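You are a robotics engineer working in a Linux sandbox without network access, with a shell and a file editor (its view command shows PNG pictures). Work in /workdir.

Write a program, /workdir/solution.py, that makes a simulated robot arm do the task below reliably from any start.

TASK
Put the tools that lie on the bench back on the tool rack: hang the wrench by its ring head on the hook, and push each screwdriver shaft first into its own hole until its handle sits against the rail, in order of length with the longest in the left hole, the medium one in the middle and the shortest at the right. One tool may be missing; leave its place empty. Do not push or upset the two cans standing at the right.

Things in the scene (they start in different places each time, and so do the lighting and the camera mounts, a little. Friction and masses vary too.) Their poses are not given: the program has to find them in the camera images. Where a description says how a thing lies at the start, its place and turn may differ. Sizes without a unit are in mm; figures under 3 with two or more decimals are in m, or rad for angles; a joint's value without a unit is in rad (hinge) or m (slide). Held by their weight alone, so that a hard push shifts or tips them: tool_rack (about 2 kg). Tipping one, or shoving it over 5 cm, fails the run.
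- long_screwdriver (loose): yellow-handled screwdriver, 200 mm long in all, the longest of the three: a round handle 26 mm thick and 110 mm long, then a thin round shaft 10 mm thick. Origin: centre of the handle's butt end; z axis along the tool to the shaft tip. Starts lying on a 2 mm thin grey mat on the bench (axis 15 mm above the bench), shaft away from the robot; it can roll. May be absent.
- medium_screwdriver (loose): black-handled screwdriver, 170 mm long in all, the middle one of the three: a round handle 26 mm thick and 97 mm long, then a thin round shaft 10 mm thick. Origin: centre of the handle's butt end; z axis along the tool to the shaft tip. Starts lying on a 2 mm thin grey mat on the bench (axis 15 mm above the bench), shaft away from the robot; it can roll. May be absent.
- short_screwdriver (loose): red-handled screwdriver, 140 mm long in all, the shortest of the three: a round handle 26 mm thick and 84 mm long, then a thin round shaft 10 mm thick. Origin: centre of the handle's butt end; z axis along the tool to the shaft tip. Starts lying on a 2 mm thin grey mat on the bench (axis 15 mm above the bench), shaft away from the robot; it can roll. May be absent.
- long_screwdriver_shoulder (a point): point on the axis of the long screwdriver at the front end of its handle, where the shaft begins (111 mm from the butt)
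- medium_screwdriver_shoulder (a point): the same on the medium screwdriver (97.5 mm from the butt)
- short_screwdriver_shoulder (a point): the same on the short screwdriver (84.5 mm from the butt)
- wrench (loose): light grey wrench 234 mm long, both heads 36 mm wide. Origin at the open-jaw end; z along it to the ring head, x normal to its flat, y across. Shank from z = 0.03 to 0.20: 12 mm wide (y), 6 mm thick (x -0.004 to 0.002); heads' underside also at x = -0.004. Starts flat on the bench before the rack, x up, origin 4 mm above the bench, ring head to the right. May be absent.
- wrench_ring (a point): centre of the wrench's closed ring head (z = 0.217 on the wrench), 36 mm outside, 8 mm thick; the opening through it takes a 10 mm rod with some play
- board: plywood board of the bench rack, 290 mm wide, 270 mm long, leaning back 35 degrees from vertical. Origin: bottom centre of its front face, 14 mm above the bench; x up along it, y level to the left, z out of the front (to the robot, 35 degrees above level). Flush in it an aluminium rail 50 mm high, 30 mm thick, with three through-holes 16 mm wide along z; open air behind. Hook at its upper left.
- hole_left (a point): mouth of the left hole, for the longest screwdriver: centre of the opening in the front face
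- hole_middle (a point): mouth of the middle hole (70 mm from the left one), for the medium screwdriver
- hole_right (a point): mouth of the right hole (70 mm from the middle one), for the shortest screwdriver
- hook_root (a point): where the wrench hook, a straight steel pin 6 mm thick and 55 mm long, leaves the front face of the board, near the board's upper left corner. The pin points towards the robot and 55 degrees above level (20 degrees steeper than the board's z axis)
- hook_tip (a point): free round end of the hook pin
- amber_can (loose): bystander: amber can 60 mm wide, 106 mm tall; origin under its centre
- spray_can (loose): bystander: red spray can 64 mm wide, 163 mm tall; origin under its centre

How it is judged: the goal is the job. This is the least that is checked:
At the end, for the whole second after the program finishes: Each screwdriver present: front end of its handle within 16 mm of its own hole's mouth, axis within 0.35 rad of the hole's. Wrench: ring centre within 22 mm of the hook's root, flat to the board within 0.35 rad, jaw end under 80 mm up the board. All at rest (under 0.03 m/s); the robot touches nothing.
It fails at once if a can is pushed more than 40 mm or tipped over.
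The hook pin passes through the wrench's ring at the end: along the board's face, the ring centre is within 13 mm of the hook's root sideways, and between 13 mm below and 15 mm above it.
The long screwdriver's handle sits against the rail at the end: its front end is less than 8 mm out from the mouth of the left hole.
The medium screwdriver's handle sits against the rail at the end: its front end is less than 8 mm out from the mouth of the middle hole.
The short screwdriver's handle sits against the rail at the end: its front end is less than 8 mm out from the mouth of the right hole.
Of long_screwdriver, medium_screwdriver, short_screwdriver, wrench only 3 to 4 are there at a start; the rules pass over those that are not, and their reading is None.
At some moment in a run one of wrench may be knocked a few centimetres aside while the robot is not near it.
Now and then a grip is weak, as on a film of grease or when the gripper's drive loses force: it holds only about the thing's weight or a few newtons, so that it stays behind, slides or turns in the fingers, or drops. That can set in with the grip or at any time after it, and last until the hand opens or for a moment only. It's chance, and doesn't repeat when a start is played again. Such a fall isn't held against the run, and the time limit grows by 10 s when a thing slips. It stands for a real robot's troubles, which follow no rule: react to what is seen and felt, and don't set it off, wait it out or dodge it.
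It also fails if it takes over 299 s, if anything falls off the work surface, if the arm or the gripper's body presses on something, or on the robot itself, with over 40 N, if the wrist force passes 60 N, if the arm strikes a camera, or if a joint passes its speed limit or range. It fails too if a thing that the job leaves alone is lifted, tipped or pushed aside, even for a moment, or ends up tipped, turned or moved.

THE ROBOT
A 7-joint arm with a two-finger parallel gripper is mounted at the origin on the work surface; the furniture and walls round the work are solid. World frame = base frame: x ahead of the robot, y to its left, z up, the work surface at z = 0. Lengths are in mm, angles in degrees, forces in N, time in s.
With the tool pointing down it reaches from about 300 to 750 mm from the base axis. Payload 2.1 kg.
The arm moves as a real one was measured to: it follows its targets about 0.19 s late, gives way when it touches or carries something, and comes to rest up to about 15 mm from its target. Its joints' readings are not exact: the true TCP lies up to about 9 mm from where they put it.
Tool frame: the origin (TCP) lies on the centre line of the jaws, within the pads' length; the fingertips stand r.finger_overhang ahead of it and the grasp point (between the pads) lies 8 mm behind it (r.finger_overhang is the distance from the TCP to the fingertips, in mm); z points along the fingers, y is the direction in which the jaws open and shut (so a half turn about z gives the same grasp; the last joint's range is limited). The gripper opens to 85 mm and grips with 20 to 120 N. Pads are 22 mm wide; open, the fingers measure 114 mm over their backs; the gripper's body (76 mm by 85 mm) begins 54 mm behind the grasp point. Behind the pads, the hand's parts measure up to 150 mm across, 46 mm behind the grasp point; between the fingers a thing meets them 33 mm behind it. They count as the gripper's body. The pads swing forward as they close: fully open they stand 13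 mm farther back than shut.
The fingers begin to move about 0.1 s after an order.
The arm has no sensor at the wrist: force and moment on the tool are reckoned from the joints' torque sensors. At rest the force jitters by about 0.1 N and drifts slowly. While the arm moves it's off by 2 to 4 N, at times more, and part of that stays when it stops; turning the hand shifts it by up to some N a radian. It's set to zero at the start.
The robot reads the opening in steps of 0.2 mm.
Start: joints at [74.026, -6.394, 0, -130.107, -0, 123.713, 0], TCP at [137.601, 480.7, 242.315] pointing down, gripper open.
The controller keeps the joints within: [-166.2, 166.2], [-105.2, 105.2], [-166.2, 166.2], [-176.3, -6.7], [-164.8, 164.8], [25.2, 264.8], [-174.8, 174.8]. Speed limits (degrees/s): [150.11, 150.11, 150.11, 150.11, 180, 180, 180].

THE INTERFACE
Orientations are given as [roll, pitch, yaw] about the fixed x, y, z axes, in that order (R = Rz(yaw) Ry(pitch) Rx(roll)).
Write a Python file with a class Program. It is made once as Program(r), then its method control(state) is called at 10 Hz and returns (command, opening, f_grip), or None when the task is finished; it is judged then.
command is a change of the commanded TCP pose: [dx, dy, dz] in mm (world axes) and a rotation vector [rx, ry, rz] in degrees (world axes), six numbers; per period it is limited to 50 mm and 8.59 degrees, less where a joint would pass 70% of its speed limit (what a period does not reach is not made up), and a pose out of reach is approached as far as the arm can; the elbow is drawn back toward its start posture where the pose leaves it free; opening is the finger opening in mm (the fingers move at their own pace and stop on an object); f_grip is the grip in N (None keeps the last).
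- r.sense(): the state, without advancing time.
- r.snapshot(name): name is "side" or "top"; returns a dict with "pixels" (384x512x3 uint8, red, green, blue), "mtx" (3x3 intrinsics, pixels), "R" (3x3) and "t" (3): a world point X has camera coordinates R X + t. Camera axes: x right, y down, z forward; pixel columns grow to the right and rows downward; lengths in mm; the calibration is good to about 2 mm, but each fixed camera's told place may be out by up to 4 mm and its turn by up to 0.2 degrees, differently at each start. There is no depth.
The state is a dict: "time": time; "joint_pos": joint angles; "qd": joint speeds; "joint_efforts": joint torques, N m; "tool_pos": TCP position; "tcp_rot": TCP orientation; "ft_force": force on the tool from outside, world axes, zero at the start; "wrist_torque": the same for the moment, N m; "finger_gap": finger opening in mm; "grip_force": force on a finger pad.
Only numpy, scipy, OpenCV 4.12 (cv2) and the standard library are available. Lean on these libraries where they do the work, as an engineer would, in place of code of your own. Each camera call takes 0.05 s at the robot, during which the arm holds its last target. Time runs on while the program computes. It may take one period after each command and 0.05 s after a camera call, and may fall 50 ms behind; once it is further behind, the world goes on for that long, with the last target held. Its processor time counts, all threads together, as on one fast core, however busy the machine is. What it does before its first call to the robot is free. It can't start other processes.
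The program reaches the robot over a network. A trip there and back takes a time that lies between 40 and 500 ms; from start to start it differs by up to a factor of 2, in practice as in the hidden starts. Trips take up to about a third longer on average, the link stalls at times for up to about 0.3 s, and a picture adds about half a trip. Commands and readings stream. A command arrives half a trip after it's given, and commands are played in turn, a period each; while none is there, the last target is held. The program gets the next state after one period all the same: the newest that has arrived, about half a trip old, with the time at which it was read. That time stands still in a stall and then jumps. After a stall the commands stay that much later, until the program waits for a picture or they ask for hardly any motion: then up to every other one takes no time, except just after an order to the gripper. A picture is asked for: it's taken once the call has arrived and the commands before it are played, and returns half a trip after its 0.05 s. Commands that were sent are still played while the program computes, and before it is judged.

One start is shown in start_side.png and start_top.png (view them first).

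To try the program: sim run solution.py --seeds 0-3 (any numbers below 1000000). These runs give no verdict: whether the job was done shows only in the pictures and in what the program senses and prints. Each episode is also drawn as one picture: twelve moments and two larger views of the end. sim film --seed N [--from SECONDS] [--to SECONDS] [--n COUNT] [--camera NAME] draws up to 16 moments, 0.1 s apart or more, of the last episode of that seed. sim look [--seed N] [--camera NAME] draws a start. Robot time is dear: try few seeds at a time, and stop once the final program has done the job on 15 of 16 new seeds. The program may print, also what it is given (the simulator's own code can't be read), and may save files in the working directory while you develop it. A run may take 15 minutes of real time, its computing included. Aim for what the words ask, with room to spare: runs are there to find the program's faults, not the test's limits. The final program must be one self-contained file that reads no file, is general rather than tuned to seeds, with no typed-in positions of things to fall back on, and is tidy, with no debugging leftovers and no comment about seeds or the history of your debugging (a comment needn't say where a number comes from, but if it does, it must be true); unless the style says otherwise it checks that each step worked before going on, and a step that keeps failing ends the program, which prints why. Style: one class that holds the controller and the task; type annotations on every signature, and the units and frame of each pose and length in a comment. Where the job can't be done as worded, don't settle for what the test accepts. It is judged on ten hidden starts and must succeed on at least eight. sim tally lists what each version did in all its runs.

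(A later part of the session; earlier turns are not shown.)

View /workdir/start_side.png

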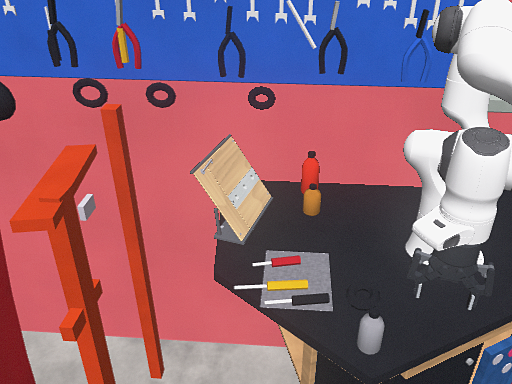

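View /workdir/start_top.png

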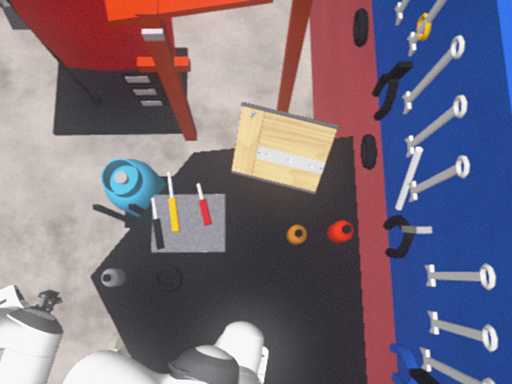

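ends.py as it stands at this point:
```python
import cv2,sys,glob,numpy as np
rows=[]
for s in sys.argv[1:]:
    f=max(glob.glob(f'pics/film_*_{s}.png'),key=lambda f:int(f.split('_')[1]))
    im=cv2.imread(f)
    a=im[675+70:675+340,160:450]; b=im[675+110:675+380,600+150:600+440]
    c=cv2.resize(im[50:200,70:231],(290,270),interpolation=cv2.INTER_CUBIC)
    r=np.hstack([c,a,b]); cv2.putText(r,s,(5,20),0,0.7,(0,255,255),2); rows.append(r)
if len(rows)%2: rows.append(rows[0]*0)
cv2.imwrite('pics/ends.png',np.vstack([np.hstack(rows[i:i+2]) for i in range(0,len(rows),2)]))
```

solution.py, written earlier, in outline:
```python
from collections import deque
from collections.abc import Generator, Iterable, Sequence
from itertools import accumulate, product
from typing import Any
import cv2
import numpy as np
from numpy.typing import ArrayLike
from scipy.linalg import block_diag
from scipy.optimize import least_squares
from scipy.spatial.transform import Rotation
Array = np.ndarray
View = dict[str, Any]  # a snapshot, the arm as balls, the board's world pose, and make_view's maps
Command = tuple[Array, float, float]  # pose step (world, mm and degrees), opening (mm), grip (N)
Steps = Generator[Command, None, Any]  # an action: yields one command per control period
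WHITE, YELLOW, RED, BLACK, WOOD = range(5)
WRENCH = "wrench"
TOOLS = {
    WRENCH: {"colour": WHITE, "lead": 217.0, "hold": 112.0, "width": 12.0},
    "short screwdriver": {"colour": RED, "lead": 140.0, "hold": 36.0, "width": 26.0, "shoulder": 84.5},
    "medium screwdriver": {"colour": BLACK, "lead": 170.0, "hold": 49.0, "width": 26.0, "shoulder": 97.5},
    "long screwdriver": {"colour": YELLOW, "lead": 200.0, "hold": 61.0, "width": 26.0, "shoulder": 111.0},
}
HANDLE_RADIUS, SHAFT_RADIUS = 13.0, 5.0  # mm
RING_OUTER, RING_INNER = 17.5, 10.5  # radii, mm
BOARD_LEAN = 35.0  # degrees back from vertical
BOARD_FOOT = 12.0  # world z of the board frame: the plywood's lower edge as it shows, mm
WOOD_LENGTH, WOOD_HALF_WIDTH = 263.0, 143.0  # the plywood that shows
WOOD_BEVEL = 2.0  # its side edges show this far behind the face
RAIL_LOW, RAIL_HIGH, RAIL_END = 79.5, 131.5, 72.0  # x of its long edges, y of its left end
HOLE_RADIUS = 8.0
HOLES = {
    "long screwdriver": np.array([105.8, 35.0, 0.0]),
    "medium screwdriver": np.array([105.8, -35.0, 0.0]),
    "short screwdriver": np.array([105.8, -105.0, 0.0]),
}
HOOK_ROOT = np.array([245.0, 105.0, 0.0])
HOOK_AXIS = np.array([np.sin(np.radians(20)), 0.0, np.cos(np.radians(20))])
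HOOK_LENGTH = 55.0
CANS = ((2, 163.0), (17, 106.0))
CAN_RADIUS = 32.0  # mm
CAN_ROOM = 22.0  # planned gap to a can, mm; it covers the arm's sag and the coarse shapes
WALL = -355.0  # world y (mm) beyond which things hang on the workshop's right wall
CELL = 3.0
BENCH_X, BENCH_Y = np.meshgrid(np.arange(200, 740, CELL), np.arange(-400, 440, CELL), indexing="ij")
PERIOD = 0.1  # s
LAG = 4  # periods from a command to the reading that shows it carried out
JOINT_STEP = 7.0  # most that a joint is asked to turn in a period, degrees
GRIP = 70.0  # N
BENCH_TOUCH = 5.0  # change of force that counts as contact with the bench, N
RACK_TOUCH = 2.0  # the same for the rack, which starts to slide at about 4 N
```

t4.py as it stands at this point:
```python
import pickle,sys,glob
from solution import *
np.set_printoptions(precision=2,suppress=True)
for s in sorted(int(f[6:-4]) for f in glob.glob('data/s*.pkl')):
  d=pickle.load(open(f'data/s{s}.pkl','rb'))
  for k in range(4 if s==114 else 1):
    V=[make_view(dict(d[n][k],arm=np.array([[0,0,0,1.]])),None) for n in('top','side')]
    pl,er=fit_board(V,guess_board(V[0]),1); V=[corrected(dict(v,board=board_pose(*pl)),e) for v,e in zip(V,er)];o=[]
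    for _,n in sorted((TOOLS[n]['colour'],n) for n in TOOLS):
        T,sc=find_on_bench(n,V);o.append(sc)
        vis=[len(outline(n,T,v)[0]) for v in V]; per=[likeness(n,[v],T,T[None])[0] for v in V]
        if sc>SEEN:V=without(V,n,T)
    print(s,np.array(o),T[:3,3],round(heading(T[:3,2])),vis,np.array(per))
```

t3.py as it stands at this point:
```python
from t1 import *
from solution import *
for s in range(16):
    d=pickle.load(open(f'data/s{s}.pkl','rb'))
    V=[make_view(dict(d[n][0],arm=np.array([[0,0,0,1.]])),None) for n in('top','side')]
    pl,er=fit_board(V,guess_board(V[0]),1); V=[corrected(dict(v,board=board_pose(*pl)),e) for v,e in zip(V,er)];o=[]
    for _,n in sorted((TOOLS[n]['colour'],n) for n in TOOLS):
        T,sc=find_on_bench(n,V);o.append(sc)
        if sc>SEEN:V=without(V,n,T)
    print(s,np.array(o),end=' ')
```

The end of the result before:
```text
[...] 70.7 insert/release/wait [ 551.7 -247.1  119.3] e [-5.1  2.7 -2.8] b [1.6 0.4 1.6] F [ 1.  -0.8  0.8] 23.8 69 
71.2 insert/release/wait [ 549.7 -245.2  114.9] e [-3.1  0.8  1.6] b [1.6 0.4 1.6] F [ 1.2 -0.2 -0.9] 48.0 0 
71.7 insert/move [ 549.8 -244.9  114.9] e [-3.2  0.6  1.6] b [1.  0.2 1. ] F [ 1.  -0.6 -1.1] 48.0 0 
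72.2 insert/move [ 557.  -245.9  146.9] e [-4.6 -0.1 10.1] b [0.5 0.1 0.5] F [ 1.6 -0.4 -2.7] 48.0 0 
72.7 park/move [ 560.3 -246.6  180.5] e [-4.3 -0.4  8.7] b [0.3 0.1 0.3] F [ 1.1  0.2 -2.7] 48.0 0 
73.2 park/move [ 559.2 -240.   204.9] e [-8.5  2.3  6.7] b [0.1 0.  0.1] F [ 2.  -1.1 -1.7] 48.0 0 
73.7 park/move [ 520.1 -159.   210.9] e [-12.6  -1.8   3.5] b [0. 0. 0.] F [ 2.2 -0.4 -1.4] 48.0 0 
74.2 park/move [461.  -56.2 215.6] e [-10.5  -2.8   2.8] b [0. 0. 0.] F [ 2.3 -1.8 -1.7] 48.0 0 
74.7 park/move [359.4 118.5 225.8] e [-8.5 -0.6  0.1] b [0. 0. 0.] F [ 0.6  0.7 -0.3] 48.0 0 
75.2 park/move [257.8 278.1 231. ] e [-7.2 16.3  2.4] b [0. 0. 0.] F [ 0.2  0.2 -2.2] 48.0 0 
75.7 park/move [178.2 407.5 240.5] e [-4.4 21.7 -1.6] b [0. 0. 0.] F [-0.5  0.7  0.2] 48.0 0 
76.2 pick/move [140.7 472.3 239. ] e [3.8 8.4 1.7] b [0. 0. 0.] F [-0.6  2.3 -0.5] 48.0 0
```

```bash
cd /workdir && cat head.py tail.py | cmp - solution.py; sim run solution.py --seeds 300-303 | tee final3.txt | grep -v drawn; sim tally | tail -1
```

```text
seed 300: ran (180.79 s, 5.45 s of it while the program computed)
  peaks (forces smoothed over 0.04 s; joint_speed as a share of its limit): {'wrist_N': 11.1, 'joint_speed': 0.39}
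  printed:
      0.0 s  On the bench: wrench, short screwdriver, medium screwdriver, long screwdriver.
     67.4 s  short screwdriver: seems to have moved in the fingers
    122.2 s  long screwdriver: the grip is weak
    178.9 s  wrench: on the hook
    178.9 s  short screwdriver: 3.9 mm from the rail
    178.9 s  medium screwdriver: 4.5 mm from the rail
    178.9 s  long screwdriver: 4.9 mm from the rail
seed 301: ran (164.72 s, 6.4 s of it while the program computed)
  peaks (forces smoothed over 0.04 s; joint_speed as a share of its limit): {'wrist_N': 10.2, 'joint_speed': 0.39}
  printed:
      0.0 s  On the bench: wrench, short screwdriver, medium screwdriver, long screwdriver.
     45.1 s  short screwdriver: it slipped out of the fingers
    162.7 s  wrench: on the hook
    162.7 s  short screwdriver: 3.0 mm from the rail
    162.7 s  medium screwdriver: 4.0 mm from the rail
    162.7 s  long screwdriver: 4.8 mm from the rail
seed 302: ran (148.65 s, 4.8 s of it while the program computed)
  peaks (forces smoothed over 0.04 s; joint_speed as a share of its limit): {'wrist_N': 10.13, 'joint_speed': 0.4}
  printed:
      0.0 s  On the bench: wrench, short screwdriver, medium screwdriver, long screwdriver.
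    146.8 s  wrench: on the hook
    146.8 s  short screwdriver: 3.3 mm from the rail
    146.8 s  medium screwdriver: 4.4 mm from the rail
    146.8 s  long screwdriver: 4.0 mm from the rail
seed 303: ran (149.57 s, 4.88 s of it while the program computed)
  peaks (forces smoothed over 0.04 s; joint_speed as a share of its limit): {'wrist_N': 10.05, 'joint_speed': 0.39}
  printed:
      0.0 s  On the bench: wrench, short screwdriver, medium screwdriver, long screwdriver.
    104.5 s  medium screwdriver: seems to have moved in the fingers
    147.8 s  wrench: on the hook
    147.8 s  short screwdriver: 3.4 mm from the rail
    147.8 s  medium screwdriver: 4.3 mm from the rail
    147.8 s  long screwdriver: 4.5 mm from the rail
4 run
version 15, solution.py as it stands: 4 runs, on seeds 300-303; peak wrist force 11 N, highest fall 21 mm, largest shift of a thing to be left alone 0 mm
```

```bash
cd /workdir && sim run solution.py --seeds 304-307 | tee -a final3.txt | grep -v drawn; sim tally | tail -1
```

```text
seed 304: ran (153.04 s, 4.84 s of it while the program computed)
  peaks (forces smoothed over 0.04 s; joint_speed as a share of its limit): {'wrist_N': 12.86, 'joint_speed': 0.4}
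  printed:
      0.0 s  On the bench: wrench, short screwdriver, medium screwdriver, long screwdriver.
    151.1 s  wrench: on the hook
    151.1 s  short screwdriver: 4.1 mm from the rail
    151.1 s  medium screwdriver: 4.7 mm from the rail
    151.1 s  long screwdriver: 5.0 mm from the rail
seed 305: ran (116.33 s, 3.66 s of it while the program computed)
  peaks (forces smoothed over 0.04 s; joint_speed as a share of its limit): {'wrist_N': 9.21, 'joint_speed': 0.4}
  printed:
      0.0 s  On the bench: wrench, short screwdriver, long screwdriver.
    114.5 s  wrench: on the hook
    114.5 s  short screwdriver: 3.7 mm from the rail
    114.5 s  long screwdriver: 4.7 mm from the rail
seed 306: ran (147.0 s, 4.99 s of it while the program computed)
  peaks (forces smoothed over 0.04 s; joint_speed as a share of its limit): {'wrist_N': 10.75, 'joint_speed': 0.39}
  printed:
      0.0 s  On the bench: wrench, short screwdriver, medium screwdriver, long screwdriver.
    145.2 s  wrench: on the hook
    145.2 s  short screwdriver: 4.1 mm from the rail
    145.2 s  medium screwdriver: 3.2 mm from the rail
    145.2 s  long screwdriver: 3.8 mm from the rail
seed 307: ran (115.76 s, 3.29 s of it while the program computed)
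  peaks (forces smoothed over 0.04 s; joint_speed as a share of its limit): {'wrist_N': 8.59, 'joint_speed': 0.4}
  printed:
      0.0 s  On the bench: short screwdriver, medium screwdriver, long screwdriver.
    114.0 s  short screwdriver: 2.3 mm from the rail
    114.0 s  medium screwdriver: 2.2 mm from the rail
    114.0 s  long screwdriver: 3.0 mm from the rail
4 run
version 15, solution.py as it stands: 8 runs, on seeds 300-307; peak wrist force 13 N, highest fall 21 mm, largest shift of a thing to be left alone 0 mm
```

```bash
cd /workdir && sim run solution.py --seeds 308-311 | tee -a final3.txt | grep -v drawn; sim tally | tail -1
```

```text
seed 308: ran (149.65 s, 4.98 s of it while the program computed)
  peaks (forces smoothed over 0.04 s; joint_speed as a share of its limit): {'wrist_N': 13.3, 'joint_speed': 0.4}
  printed:
      0.0 s  On the bench: wrench, short screwdriver, medium screwdriver, long screwdriver.
    147.8 s  wrench: on the hook
    147.8 s  short screwdriver: 3.6 mm from the rail
    147.8 s  medium screwdriver: 4.2 mm from the rail
    147.8 s  long screwdriver: 3.8 mm from the rail
seed 309: ran (131.82 s, 4.25 s of it while the program computed)
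  peaks (forces smoothed over 0.04 s; joint_speed as a share of its limit): {'wrist_N': 9.48, 'joint_speed': 0.4}
  printed:
      0.0 s  On the bench: wrench, short screwdriver, long screwdriver.
     87.0 s  long screwdriver: the grip is weak
     87.2 s  while laying it down: it slipped out of the fingers
    129.9 s  wrench: on the hook
    129.9 s  short screwdriver: 3.0 mm from the rail
    129.9 s  long screwdriver: 4.5 mm from the rail
seed 310: ran (112.87 s, 3.56 s of it while the program computed)
  peaks (forces smoothed over 0.04 s; joint_speed as a share of its limit): {'wrist_N': 13.37, 'joint_speed': 0.4}
  printed:
      0.0 s  On the bench: wrench, short screwdriver, long screwdriver.
    111.1 s  wrench: on the hook
    111.1 s  short screwdriver: 3.0 mm from the rail
    111.1 s  long screwdriver: 4.1 mm from the rail
seed 311: ran (112.74 s, 3.55 s of it while the program computed)
  peaks (forces smoothed over 0.04 s; joint_speed as a share of its limit): {'wrist_N': 9.19, 'joint_speed': 0.39}
  printed:
      0.0 s  On the bench: wrench, medium screwdriver, long screwdriver.
    110.8 s  wrench: on the hook
    110.8 s  medium screwdriver: 4.7 mm from the rail
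    110.8 s  long screwdriver: 4.3 mm from the rail
4 run
version 15, solution.py as it stands: 12 runs, on seeds 300-311; peak wrist force 13 N, highest fall 21 mm, largest shift of a thing to be left alone 0 mm
```

```bash
cd /workdir && sim run solution.py --seeds 312-315 | tee -a final3.txt | grep -v drawn; sim tally | tail -1; python3 ends.py $(seq 300 307); mv pics/ends.png pics/ends1.png; python3 ends.py $(seq 308 315)
```

View /workdir/pics/ends1.png

View /workdir/pics/ends.png

```text
seed 312: ran (152.93 s, 4.82 s of it while the program computed)
  peaks (forces smoothed over 0.04 s; joint_speed as a share of its limit): {'wrist_N': 9.68, 'joint_speed': 0.35}
  printed:
      0.0 s  On the bench: wrench, short screwdriver, medium screwdriver, long screwdriver.
    151.0 s  wrench: on the hook
    151.0 s  short screwdriver: 3.7 mm from the rail
    151.0 s  medium screwdriver: 4.7 mm from the rail
    151.0 s  long screwdriver: 4.3 mm from the rail
seed 313: ran (40.63 s, 3.42 s of it while the program computed)
  peaks (forces smoothed over 0.04 s; joint_speed as a share of its limit): {'wrist_N': 27.21, 'joint_speed': 0.65}
  printed:
      0.0 s  On the bench: wrench, short screwdriver, medium screwdriver.
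     10.1 s  wrench: the fingers closed to 28 mm
     25.0 s  wrench: the fingers closed to 26 mm
     39.0 s  wrench: the arm ran into something
    Stopped: the arm ran into something.
seed 314: ran (112.64 s, 3.23 s of it while the program computed)
  peaks (forces smoothed over 0.04 s; joint_speed as a share of its limit): {'wrist_N': 9.32, 'joint_speed': 0.38}
  printed:
      0.0 s  On the bench: wrench, short screwdriver, medium screwdriver.
    110.7 s  wrench: on the hook
    110.7 s  short screwdriver: 3.7 mm from the rail
    110.7 s  medium screwdriver: 3.8 mm from the rail
seed 315: ran (115.82 s, 3.42 s of it while the program computed)
  peaks (forces smoothed over 0.04 s; joint_speed as a share of its limit): {'wrist_N': 9.68, 'joint_speed': 0.39}
  printed:
      0.0 s  On the bench: wrench, short screwdriver, medium screwdriver.
     68.9 s  short screwdriver: seems to have moved in the fingers
    113.9 s  wrench: on the hook
    113.9 s  short screwdriver: 2.7 mm from the rail
    113.9 s  medium screwdriver: 2.7 mm from the rail
4 run
version 15, solution.py as it stands: 16 runs, on seeds 300-315; peak wrist force 27 N, highest fall 21 mm, largest shift of a thing to be left alone 0 mm
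```

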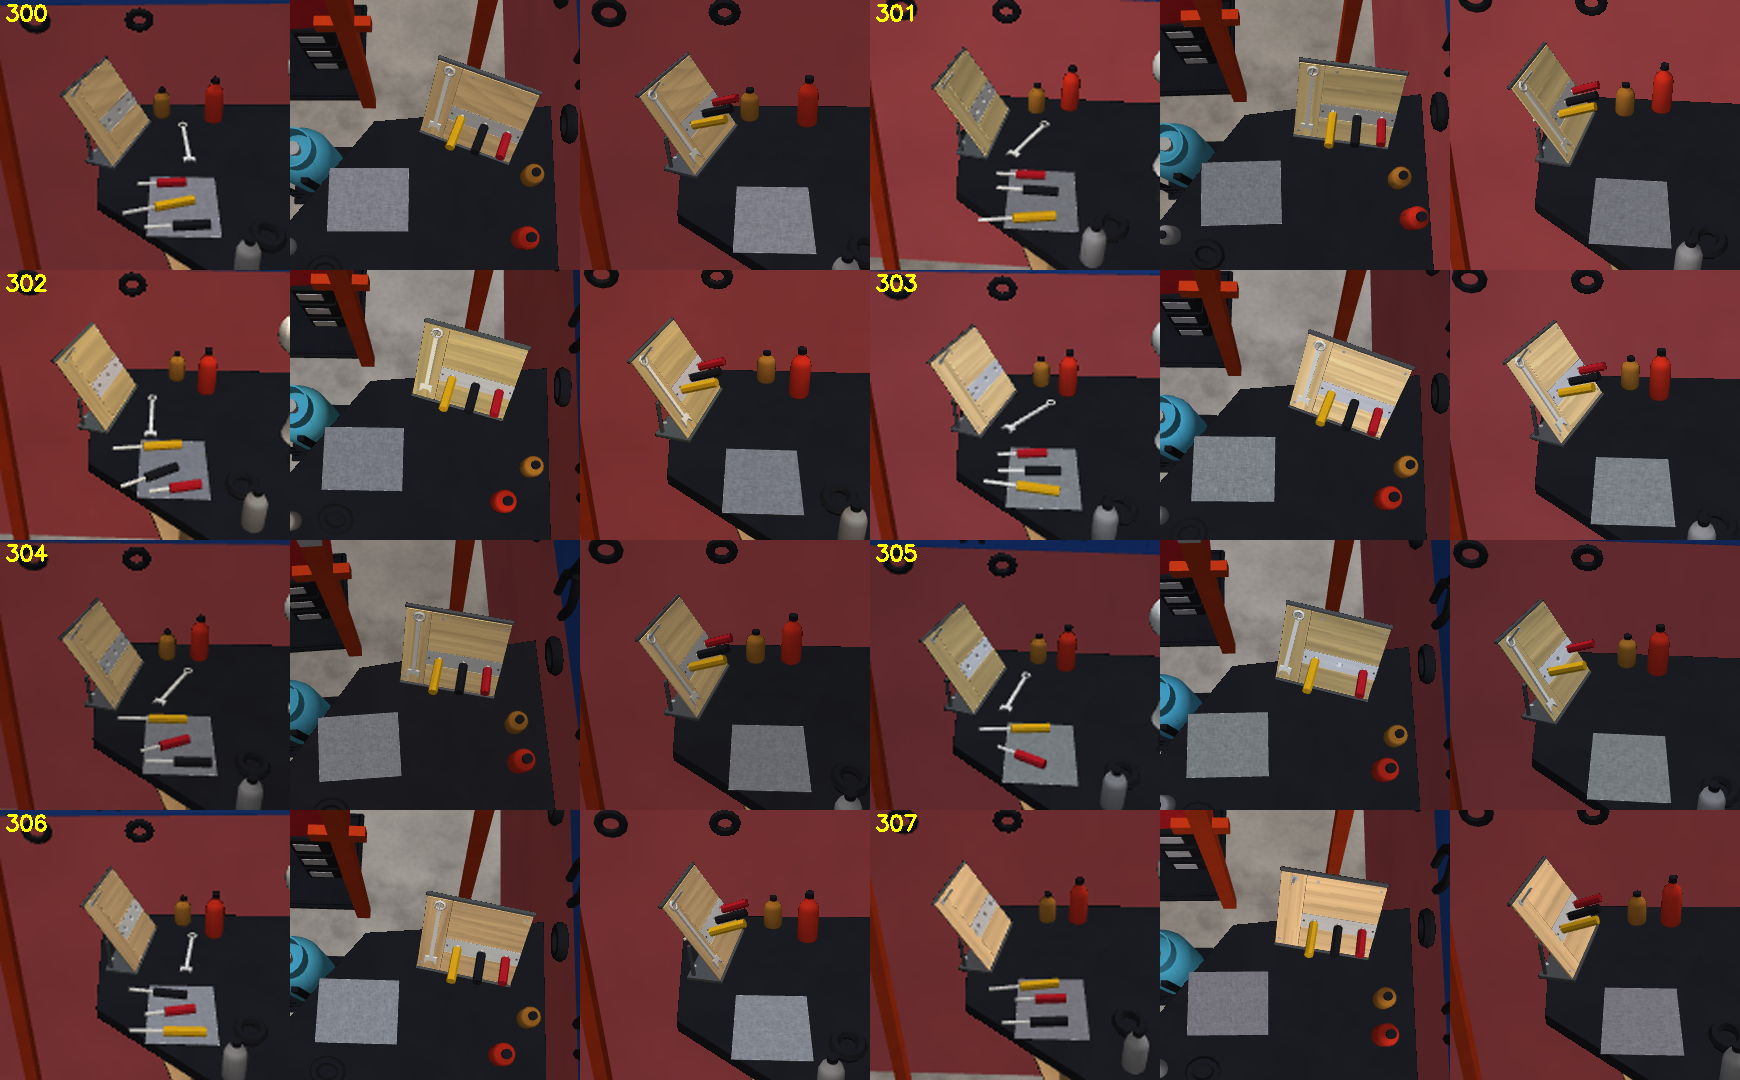

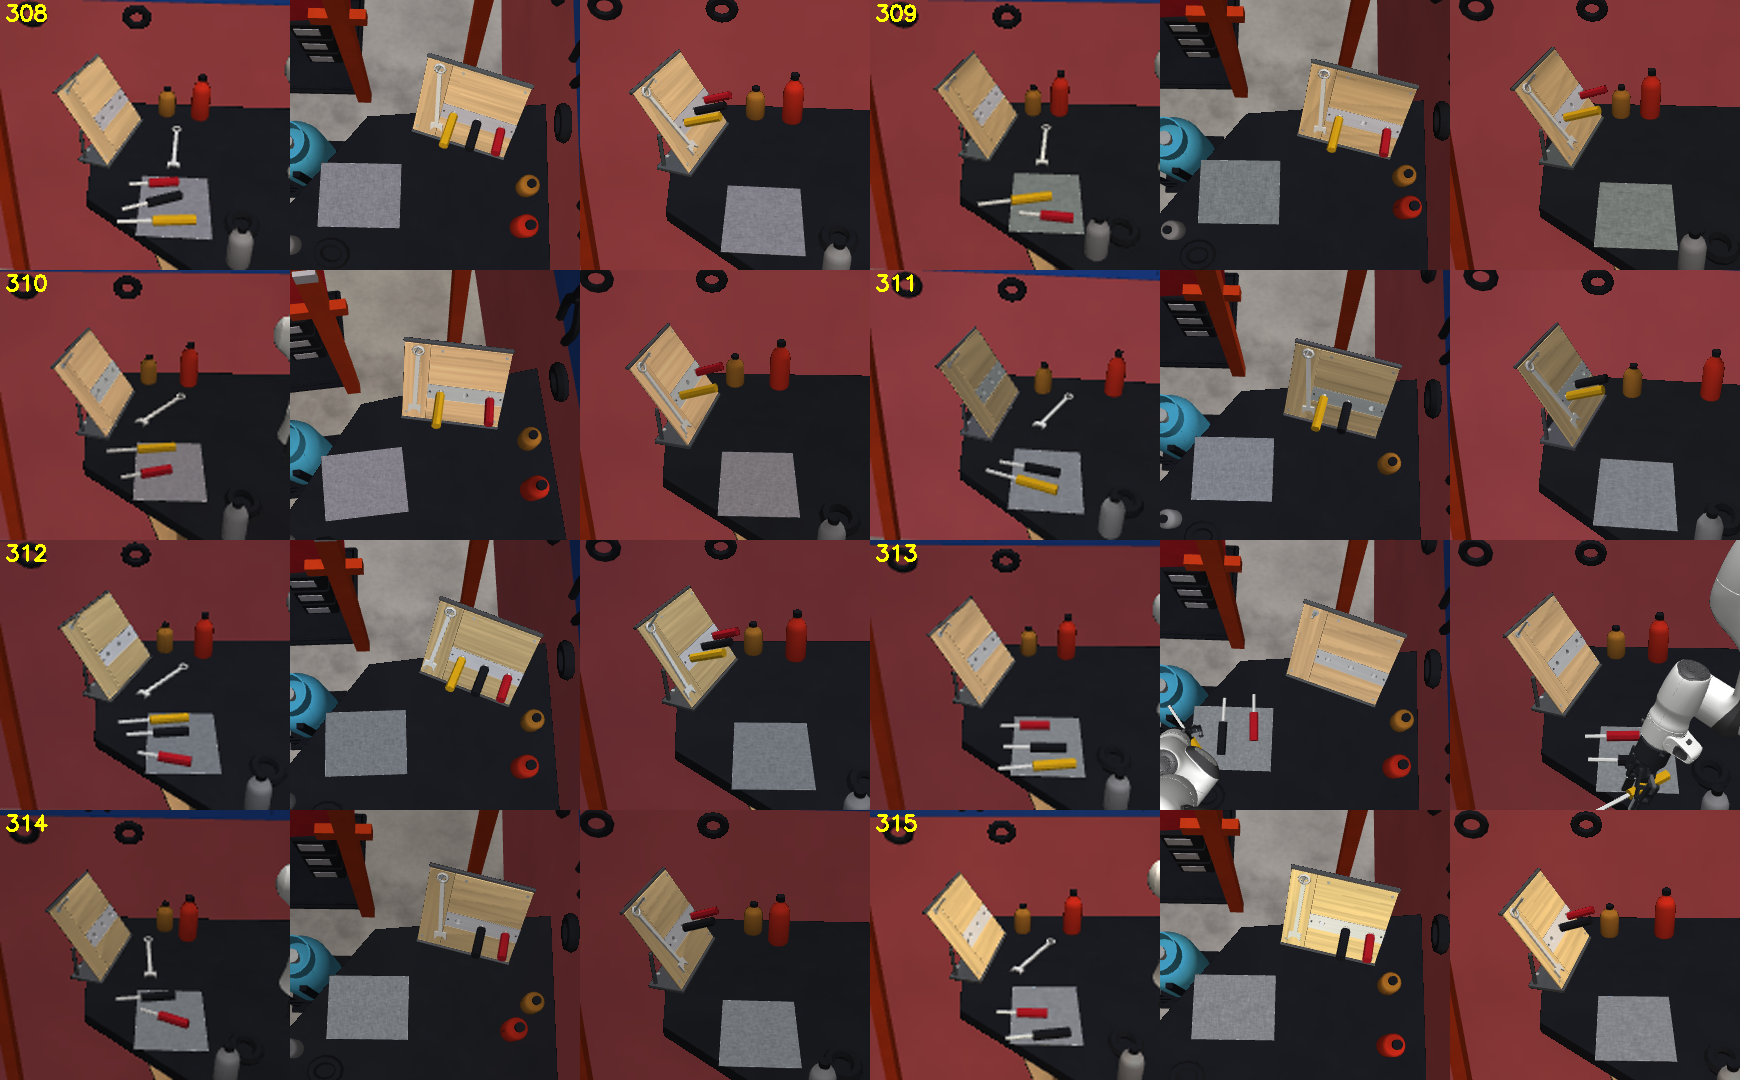

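```bash
cd /workdir && cp solution.py v15.py && sed 's/range(4)/range(1)/; s/pickle.dump(d,open(.*/f="data\/g_%d.pkl"%(time.time()*1e6);print("FILE",f);pickle.dump(d,open(f,"wb"))/' grab.py > grab1.py
for r in 313 400-459; do sim run grab1.py --seeds $r > out.txt; awk '/^seed [0-9]+:/{s=$2; sub(":","",s)} /FILE/{system("mv " $2 " data/s" s ".pkl")}' out.txt; done; head -1 out.txt
cat > t7.py <<'E'
import pickle,sys,glob
from solution import *
np.set_printoptions(precision=2,suppress=True,linewidth=200)
N=sorted(TOOLS,key=lambda n:TOOLS[n]['colour']);A=[]
for s in sorted(int(f[6:-4]) for f in glob.glob('data/s*.pkl')):
    d=pickle.load(open(f'data/s{s}.pkl','rb'))
    V0=[make_view(dict(d[n][0],arm=np.array([[0,0,0,1.]])),None) for n in('top','side')]
    try: pl,er=fit_board(V0,guess_board(V0[0]),1)
    except Exception as e: print(s,e);continue
    V0=[corrected(dict(v,board=board_pose(*pl)),e) for v,e in zip(V0,er)];O=[]
    for order in ((0,1,2,3),(1,2,0,3)):
        V=V0;o=np.zeros(4)
        for i in order:
            T,o[i]=find_on_bench(N[i],V)
            if o[i]>PRESENT[N[i]]:V=without(V,N[i],T)
        O.append(o)
    F=np.linalg.inv(pose((*pl[:2],0),pl[2]*Z))
    print(s,*O,pl.round(),[apply(F,c)[:2].round().tolist() for c in find_cans(V0[0])]);A.append(O)
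A=np.array(A)
for k in (0,1):
  for i in range(4): print(k,N[i],np.sort(A[:,k,i])[:24])
E
python3 t7.py
```

```text
seed 400: ran (1.63 s)
0 [0.95 0.93 0.94 0.87] [0.95 0.93 0.94 0.87] [ 562. -140.  -25.] [[-141.0, -116.0], [-76.0, -225.0]]
1 [0.97 0.99 0.84 0.34] [0.97 0.99 0.84 0.34] [ 555. -106.  -10.] [[-230.0, -205.0], [-101.0, -226.0]]
2 [0.96 0.97 0.81 0.32] [0.96 0.97 0.81 0.32] [ 551. -138.  -23.] [[-272.0, -186.0], [-36.0, -214.0]]
3 [0.34 0.98 0.75 0.77] [0.28 0.98 0.75 0.77] [ 540. -144.  -16.] [[-189.0, -206.0], [-37.0, -207.0]]
4 [0.97 0.92 0.87 0.86] [0.97 0.92 0.87 0.86] [ 573. -130.  -24.] [[-163.0, -244.0], [-60.0, -227.0]]
5 [0.97 0.91 0.94 0.78] [0.97 0.91 0.94 0.78] [ 568. -118.  -20.] [[-177.0, -277.0], [-100.0, -236.0]]
6 [0.97 0.93 0.7  0.87] [0.97 0.93 0.7  0.87] [ 558. -137.  -19.] [[-196.0, -221.0], [-31.0, -230.0]]
7 [0.3  0.99 0.79 0.95] [0.36 0.99 0.79 0.95] [ 561. -112.  -21.] [[-164.0, -241.0], [-13.0, -229.0]]
8 [0.97 0.92 0.68 0.79] [0.97 0.92 0.68 0.79] [ 549. -111.  -12.] [[-216.0, -212.0], [-51.0, -220.0]]
9 [0.97 0.94 0.12 0.87] [0.97 0.94 0.13 0.87] [ 575. -138.  -12.] [[-188.0, -223.0], [-76.0, -219.0]]
10 [0.94 0.87 0.14 0.83] [0.94 0.87 0.4  0.83] [ 575. -143.  -23.] [[-197.0, -260.0], [-73.0, -226.0]]
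11 [0.96 1.   0.89 0.93] [0.96 1.   0.89 0.93] [ 543. -132.  -25.] [[-131.0, -237.0], [-12.0, -220.0]]
12 [0.97 0.98 0.79 0.84] [0.97 0.98 0.79 0.84] [ 547. -110.  -22.] [[-123.0, -241.0], [-11.0, -236.0]]
13 [0.97 0.91 0.8  0.91] [0.97 0.91 0.8  0.91] [ 573. -115.  -21.] [[-166.0, -217.0], [-56.0, -251.0]]
14 [0.97 0.91 0.87 0.84] [0.97 0.91 0.87 0.84] [ 571. -132.  -11.] [[-100.0, -202.0], [-76.0, -89.0]]
15 [0.97 0.92 0.85 0.83] [0.97 0.92 0.85 0.83] [ 564. -115.  -24.] [[-134.0, -285.0], [-31.0, -250.0]]
106 [0.96 0.95 0.83 0.35] [0.96 0.95 0.83 0.35] [ 576. -153.  -18.] [[-233.0, -224.0], [-107.0, -181.0]]
114 [0.96 0.93 0.88 0.48] [0.96 0.93 0.88 0.48] [ 563. -150.  -14.] [[-249.0, -198.0], [-115.0, -209.0]]
202 [0.96 0.98 0.94 0.9 ] [0.96 0.98 0.94 0.9 ] [ 552. -132.  -14.] [[-78.0, -82.0], [-75.0, -193.0]]
313 [0.57 0.12 0.89 0.88] [0.36 0.92 0.89 0.88] [ 563. -128.  -18.] [[-163.0, -245.0], [-26.0, -227.0]]
400 [0.97 0.89 0.74 0.92] [0.97 0.89 0.74 0.92] [ 545. -127.  -19.] [[-128.0, -164.0], [-44.0, -208.0]]
401 [0.44 0.92 0.76 0.81] [0.3  0.92 0.76 0.81] [ 563. -133.  -11.] [[-213.0, -218.0], [-76.0, -195.0]]
402 [0.95 0.96 0.84 0.86] [0.95 0.96 0.84 0.86] [ 543. -112.  -20.] [[-178.0, -218.0], [-21.0, -232.0]]
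403 [0.97 0.97 0.9  0.9 ] [0.97 0.97 0.9  0.9 ] [ 545. -112.  -11.] [[-281.0, -109.0], [-38.0, -203.0]]
404 [0.96 0.97 0.85 0.87] [0.96 0.97 0.85 0.87] [ 546. -133.  -16.] [[-159.0, -243.0], [-50.0, -220.0]]
405 [0.41 0.88 0.72 0.89] [0.25 0.88 0.72 0.89] [ 572. -146.  -11.] [[-216.0, -182.0], [-76.0, -191.0]]
406 [0.98 0.13 0.73 0.95] [0.98 0.38 0.73 0.95] [ 539. -148.  -17.] [[-156.0, -194.0], [-60.0, -216.0]]
407 [0.97 0.96 0.76 0.89] [0.97 0.96 0.76 0.89] [ 545. -142.  -17.] [[-181.0, -221.0], [-52.0, -206.0]]
408 [0.97 0.99 0.13 0.91] [0.97 0.99 0.37 0.91] [ 559. -146.  -25.] [[-134.0, -203.0], [-32.0, -223.0]]
409 [0.95 0.93 0.86 0.86] [0.95 0.93 0.86 0.86] [ 547. -136.  -11.] [[-203.0, -206.0], [-179.0, -115.0]]
410 [0.96 0.12 0.86 0.95] [0.96 0.13 0.86 0.95] [ 556. -110.  -18.] [[-184.0, -253.0], [-37.0, -241.0]]
411 [0.96 0.12 0.82 0.84] [0.96 0.13 0.82 0.84] [ 537. -111.  -13.] [[-167.0, -248.0], [-11.0, -232.0]]
412 [0.98 0.12 0.84 0.93] [0.98 0.42 0.84 0.93] [ 564. -130.  -23.] [[-143.0, -227.0], [-48.0, -205.0]]
413 [0.95 0.95 0.74 0.75] [0.95 0.95 0.74 0.75] [ 540. -131.  -24.] [[-122.0, -190.0], [8.0, -221.0]]
414 [0.97 0.95 0.67 0.87] [0.97 0.95 0.67 0.87] [ 557. -128.  -17.] [[-162.0, -228.0], [-50.0, -191.0]]
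415 [0.97 0.92 0.84 0.35] [0.97 0.92 0.84 0.35] [ 569. -123.  -16.] [[-173.0, -221.0], [-63.0, -205.0]]
416 [0.95 0.95 0.72 0.89] [0.95 0.95 0.72 0.89] [ 539. -135.  -15.] [[-159.0, -209.0], [-39.0, -220.0]]
417 [0.97 0.99 0.84 0.9 ] [0.97 0.99 0.84 0.9 ] [ 577. -130.  -18.] [[-210.0, -233.0], [-78.0, -230.0]]
418 [0.44 0.99 0.9  0.92] [0.44 0.99 0.9  0.92] [ 547. -107.  -20.] [[-112.0, -224.0], [-1.0, -234.0]]
419 [0.97 0.1  0.83 0.78] [0.97 0.3  0.83 0.78] [ 579. -119.  -22.] [[-238.0, -140.0], [-90.0, -234.0]]
420 [0.97 0.88 0.89 0.89] [0.97 0.88 0.89 0.89] [ 569. -114.  -18.] [[-168.0, -271.0], [-31.0, -250.0]]
421 [0.97 0.98 0.98 0.89] [0.97 0.98 0.98 0.89] [ 540. -142.  -12.] [[-168.0, -184.0], [-91.0, -210.0]]
422 [0.95 0.92 0.9  0.36] [0.95 0.92 0.9  0.36] [ 559. -122.  -21.] [[-153.0, -243.0], [-7.0, -231.0]]
423 [0.96 0.95 0.79 0.78] [0.96 0.95 0.79 0.78] [ 560. -128.  -17.] [[-155.0, -219.0], [-62.0, -238.0]]
424 [0.97 0.99 0.8  0.88] [0.97 0.99 0.8  0.88] [ 571. -139.  -12.] [[-225.0, -173.0], [-76.0, -202.0]]
425 [0.96 0.93 0.75 0.77] [0.96 0.93 0.75 0.77] [ 539. -143.  -13.] [[-203.0, -194.0], [-233.0, -106.0]]
426 [0.95 0.96 0.7  0.35] [0.95 0.96 0.7  0.35] [ 560. -147.  -19.] [[-163.0, -184.0], [-47.0, -222.0]]
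427 [0.96 0.96 0.83 0.93] [0.96 0.96 0.83 0.93] [ 558. -105.  -14.] [[-187.0, -214.0], [-90.0, -242.0]]
428 [0.96 0.89 0.94 0.86] [0.96 0.89 0.94 0.86] [ 562. -125.  -20.] [[-160.0, -209.0], [-49.0, -189.0]]
429 [0.44 0.91 0.88 0.89] [0.44 0.91 0.88 0.89] [ 558. -145.  -11.] [[-211.0, -147.0], [-79.0, -160.0]]
430 [0.98 1.   0.86 0.87] [0.98 1.   0.86 0.87] [ 566. -118.  -12.] [[-202.0, -228.0], [-49.0, -216.0]]
431 [0.98 0.98 0.83 0.84] [0.98 0.98 0.83 0.84] [ 538. -114.  -16.] [[-162.0, -198.0], [-33.0, -229.0]]
432 [0.97 0.13 0.83 0.89] [0.97 0.35 0.83 0.89] [ 562. -124.  -13.] [[-224.0, -189.0], [-64.0, -222.0]]
433 [0.97 0.97 0.86 0.95] [0.97 0.97 0.86 0.95] [ 549. -125.  -12.] [[-170.0, -182.0], [-78.0, -224.0]]
434 [0.96 0.94 0.8  0.83] [0.96 0.94 0.8  0.83] [ 550. -122.  -17.] [[-186.0, -239.0], [-68.0, -242.0]]
435 [0.96 0.99 0.87 0.36] [0.96 0.99 0.87 0.36] [ 567. -134.  -17.] [[-154.0, -242.0], [-55.0, -188.0]]
436 [0.97 0.9  0.14 0.82] [0.97 0.9  0.23 0.82] [ 550. -130.  -10.] [[-194.0, -222.0], [-64.0, -190.0]]
437 [0.94 0.98 0.71 0.95] [0.94 0.98 0.71 0.95] [ 548. -116.  -10.] [[-195.0, -202.0], [-73.0, -239.0]]
438 [0.97 0.96 0.11 0.85] [0.97 0.96 0.11 0.85] [ 574. -123.  -11.] [[-231.0, -207.0], [-139.0, -223.0]]
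439 [0.52 0.94 0.88 0.44] [0.52 0.94 0.88 0.44] [ 577. -126.  -15.] [[-209.0, -198.0], [-89.0, -214.0]]
440 [0.96 0.97 0.93 0.36] [0.96 0.97 0.93 0.36] [ 576. -150.  -12.] [[-247.0, -139.0], [-60.0, -178.0]]
441 [0.32 0.98 0.78 0.84] [0.32 0.98 0.78 0.84] [ 544. -127.  -10.] [[-203.0, -184.0], [-96.0, -180.0]]
442 [0.96 0.9  0.79 0.83] [0.96 0.9  0.79 0.83] [ 552. -118.  -20.] [[-124.0, -202.0], [-37.0, -239.0]]
443 [0.97 0.87 0.72 0.83] [0.97 0.87 0.72 0.83] [ 543. -133.  -12.] [[-209.0, -214.0], [-90.0, -191.0]]
444 [0.95 0.98 0.81 0.82] [0.95 0.98 0.81 0.82] [ 567. -149.  -12.] [[-255.0, -192.0], [-62.0, -187.0]]
445 [0.96 0.93 0.84 0.8 ] [0.96 0.93 0.84 0.8 ] [ 555. -149.  -17.] [[-140.0, -221.0], [-67.0, -125.0]]
446 [0.95 0.98 0.83 0.92] [0.95 0.98 0.83 0.92] [ 567. -125.  -24.] [[-157.0, -285.0], [-43.0, -240.0]]
447 [0.96 0.95 0.92 0.9 ] [0.96 0.95 0.92 0.9 ] [ 565. -125.  -14.] [[-202.0, -235.0], [-61.0, -232.0]]
448 [0.97 0.97 0.76 0.35] [0.97 0.97 0.76 0.35] [ 537. -147.  -18.] [[-165.0, -199.0], [-224.0, -120.0]]
449 [0.97 0.95 0.81 0.9 ] [0.97 0.95 0.81 0.9 ] [ 572. -146.  -24.] [[-150.0, -207.0], [-65.0, -189.0]]
450 [0.96 0.95 0.87 0.93] [0.96 0.95 0.87 0.93] [ 556. -151.  -23.] [[-149.0, -190.0], [-57.0, -219.0]]
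451 [0.98 0.11 0.78 0.82] [0.98 0.36 0.78 0.82] [ 550. -143.  -13.] [[-165.0, -215.0], [-77.0, -162.0]]
452 [0.97 0.95 0.77 0.86] [0.97 0.95 0.77 0.86] [ 574. -146.  -16.] [[-214.0, -240.0], [-82.0, -206.0]]
453 [0.97 0.1  0.86 0.8 ] [0.97 0.13 0.86 0.8 ] [ 543. -131.  -11.] [[-200.0, -180.0], [-165.0, -88.0]]
454 [0.96 0.97 0.81 0.36] [0.96 0.97 0.81 0.36] [ 543. -130.  -23.] [[-137.0, -219.0], [-50.0, -209.0]]
455 [0.32 1.   0.8  0.96] [0.26 1.   0.8  0.96] [ 553. -102.   -9.] [[-219.0, -216.0], [-93.0, -203.0]]
456 [0.95 0.99 0.13 0.86] [0.95 0.99 0.13 0.86] [ 553. -132.  -13.] [[-302.0, -216.0], [-239.0, -174.0]]
457 [0.97 0.97 0.88 0.87] [0.97 0.97 0.88 0.87] [ 552. -116.  -15.] [[-177.0, -227.0], [-204.0, -129.0]]
458 [0.94 0.89 0.85 0.91] [0.94 0.89 0.85 0.91] [ 561. -139.  -23.] [[-146.0, -217.0], [-43.0, -189.0]]
459 [0.97 0.11 0.85 0.84] [0.97 0.38 0.85 0.84] [ 573. -137.  -20.] [[-220.0, -213.0], [-58.0, -226.0]]
0 wrench [0.3  0.32 0.32 0.34 0.41 0.44 0.44 0.44 0.52 0.57 0.94 0.94 0.94 0.95 0.95 0.95 0.95 0.95 0.95 0.95 0.95 0.95 0.95 0.96]
0 long screwdriver [0.1  0.1  0.11 0.11 0.12 0.12 0.12 0.12 0.13 0.13 0.87 0.87 0.88 0.88 0.89 0.89 0.89 0.9  0.9  0.91 0.91 0.91 0.91 0.92]
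0 short screwdriver [0.11 0.12 0.13 0.13 0.14 0.14 0.67 0.68 0.7  0.7  0.71 0.72 0.72 0.72 0.73 0.74 0.74 0.75 0.75 0.76 0.76 0.76 0.77 0.78]
0 medium screwdriver [0.32 0.34 0.35 0.35 0.35 0.35 0.36 0.36 0.36 0.36 0.44 0.48 0.75 0.77 0.77 0.78 0.78 0.78 0.79 0.8  0.8  0.81 0.82 0.82]
1 wrench [0.25 0.26 0.28 0.3  0.32 0.36 0.36 0.44 0.44 0.52 0.94 0.94 0.94 0.95 0.95 0.95 0.95 0.95 0.95 0.95 0.95 0.95 0.95 0.96]
1 long screwdriver [0.13 0.13 0.13 0.3  0.35 0.36 0.38 0.38 0.42 0.87 0.87 0.88 0.88 0.89 0.89 0.89 0.9  0.9  0.91 0.91 0.91 0.91 0.92 0.92]
1 short screwdriver [0.11 0.13 0.13 0.23 0.37 0.4  0.67 0.68 0.7  0.7  0.71 0.72 0.72 0.72 0.73 0.74 0.74 0.75 0.75 0.76 0.76 0.76 0.77 0.78]
1 medium screwdriver [0.32 0.34 0.35 0.35 0.35 0.35 0.36 0.36 0.36 0.36 0.44 0.48 0.75 0.77 0.77 0.78 0.78 0.78 0.79 0.8  0.8  0.81 0.82 0.82]
```

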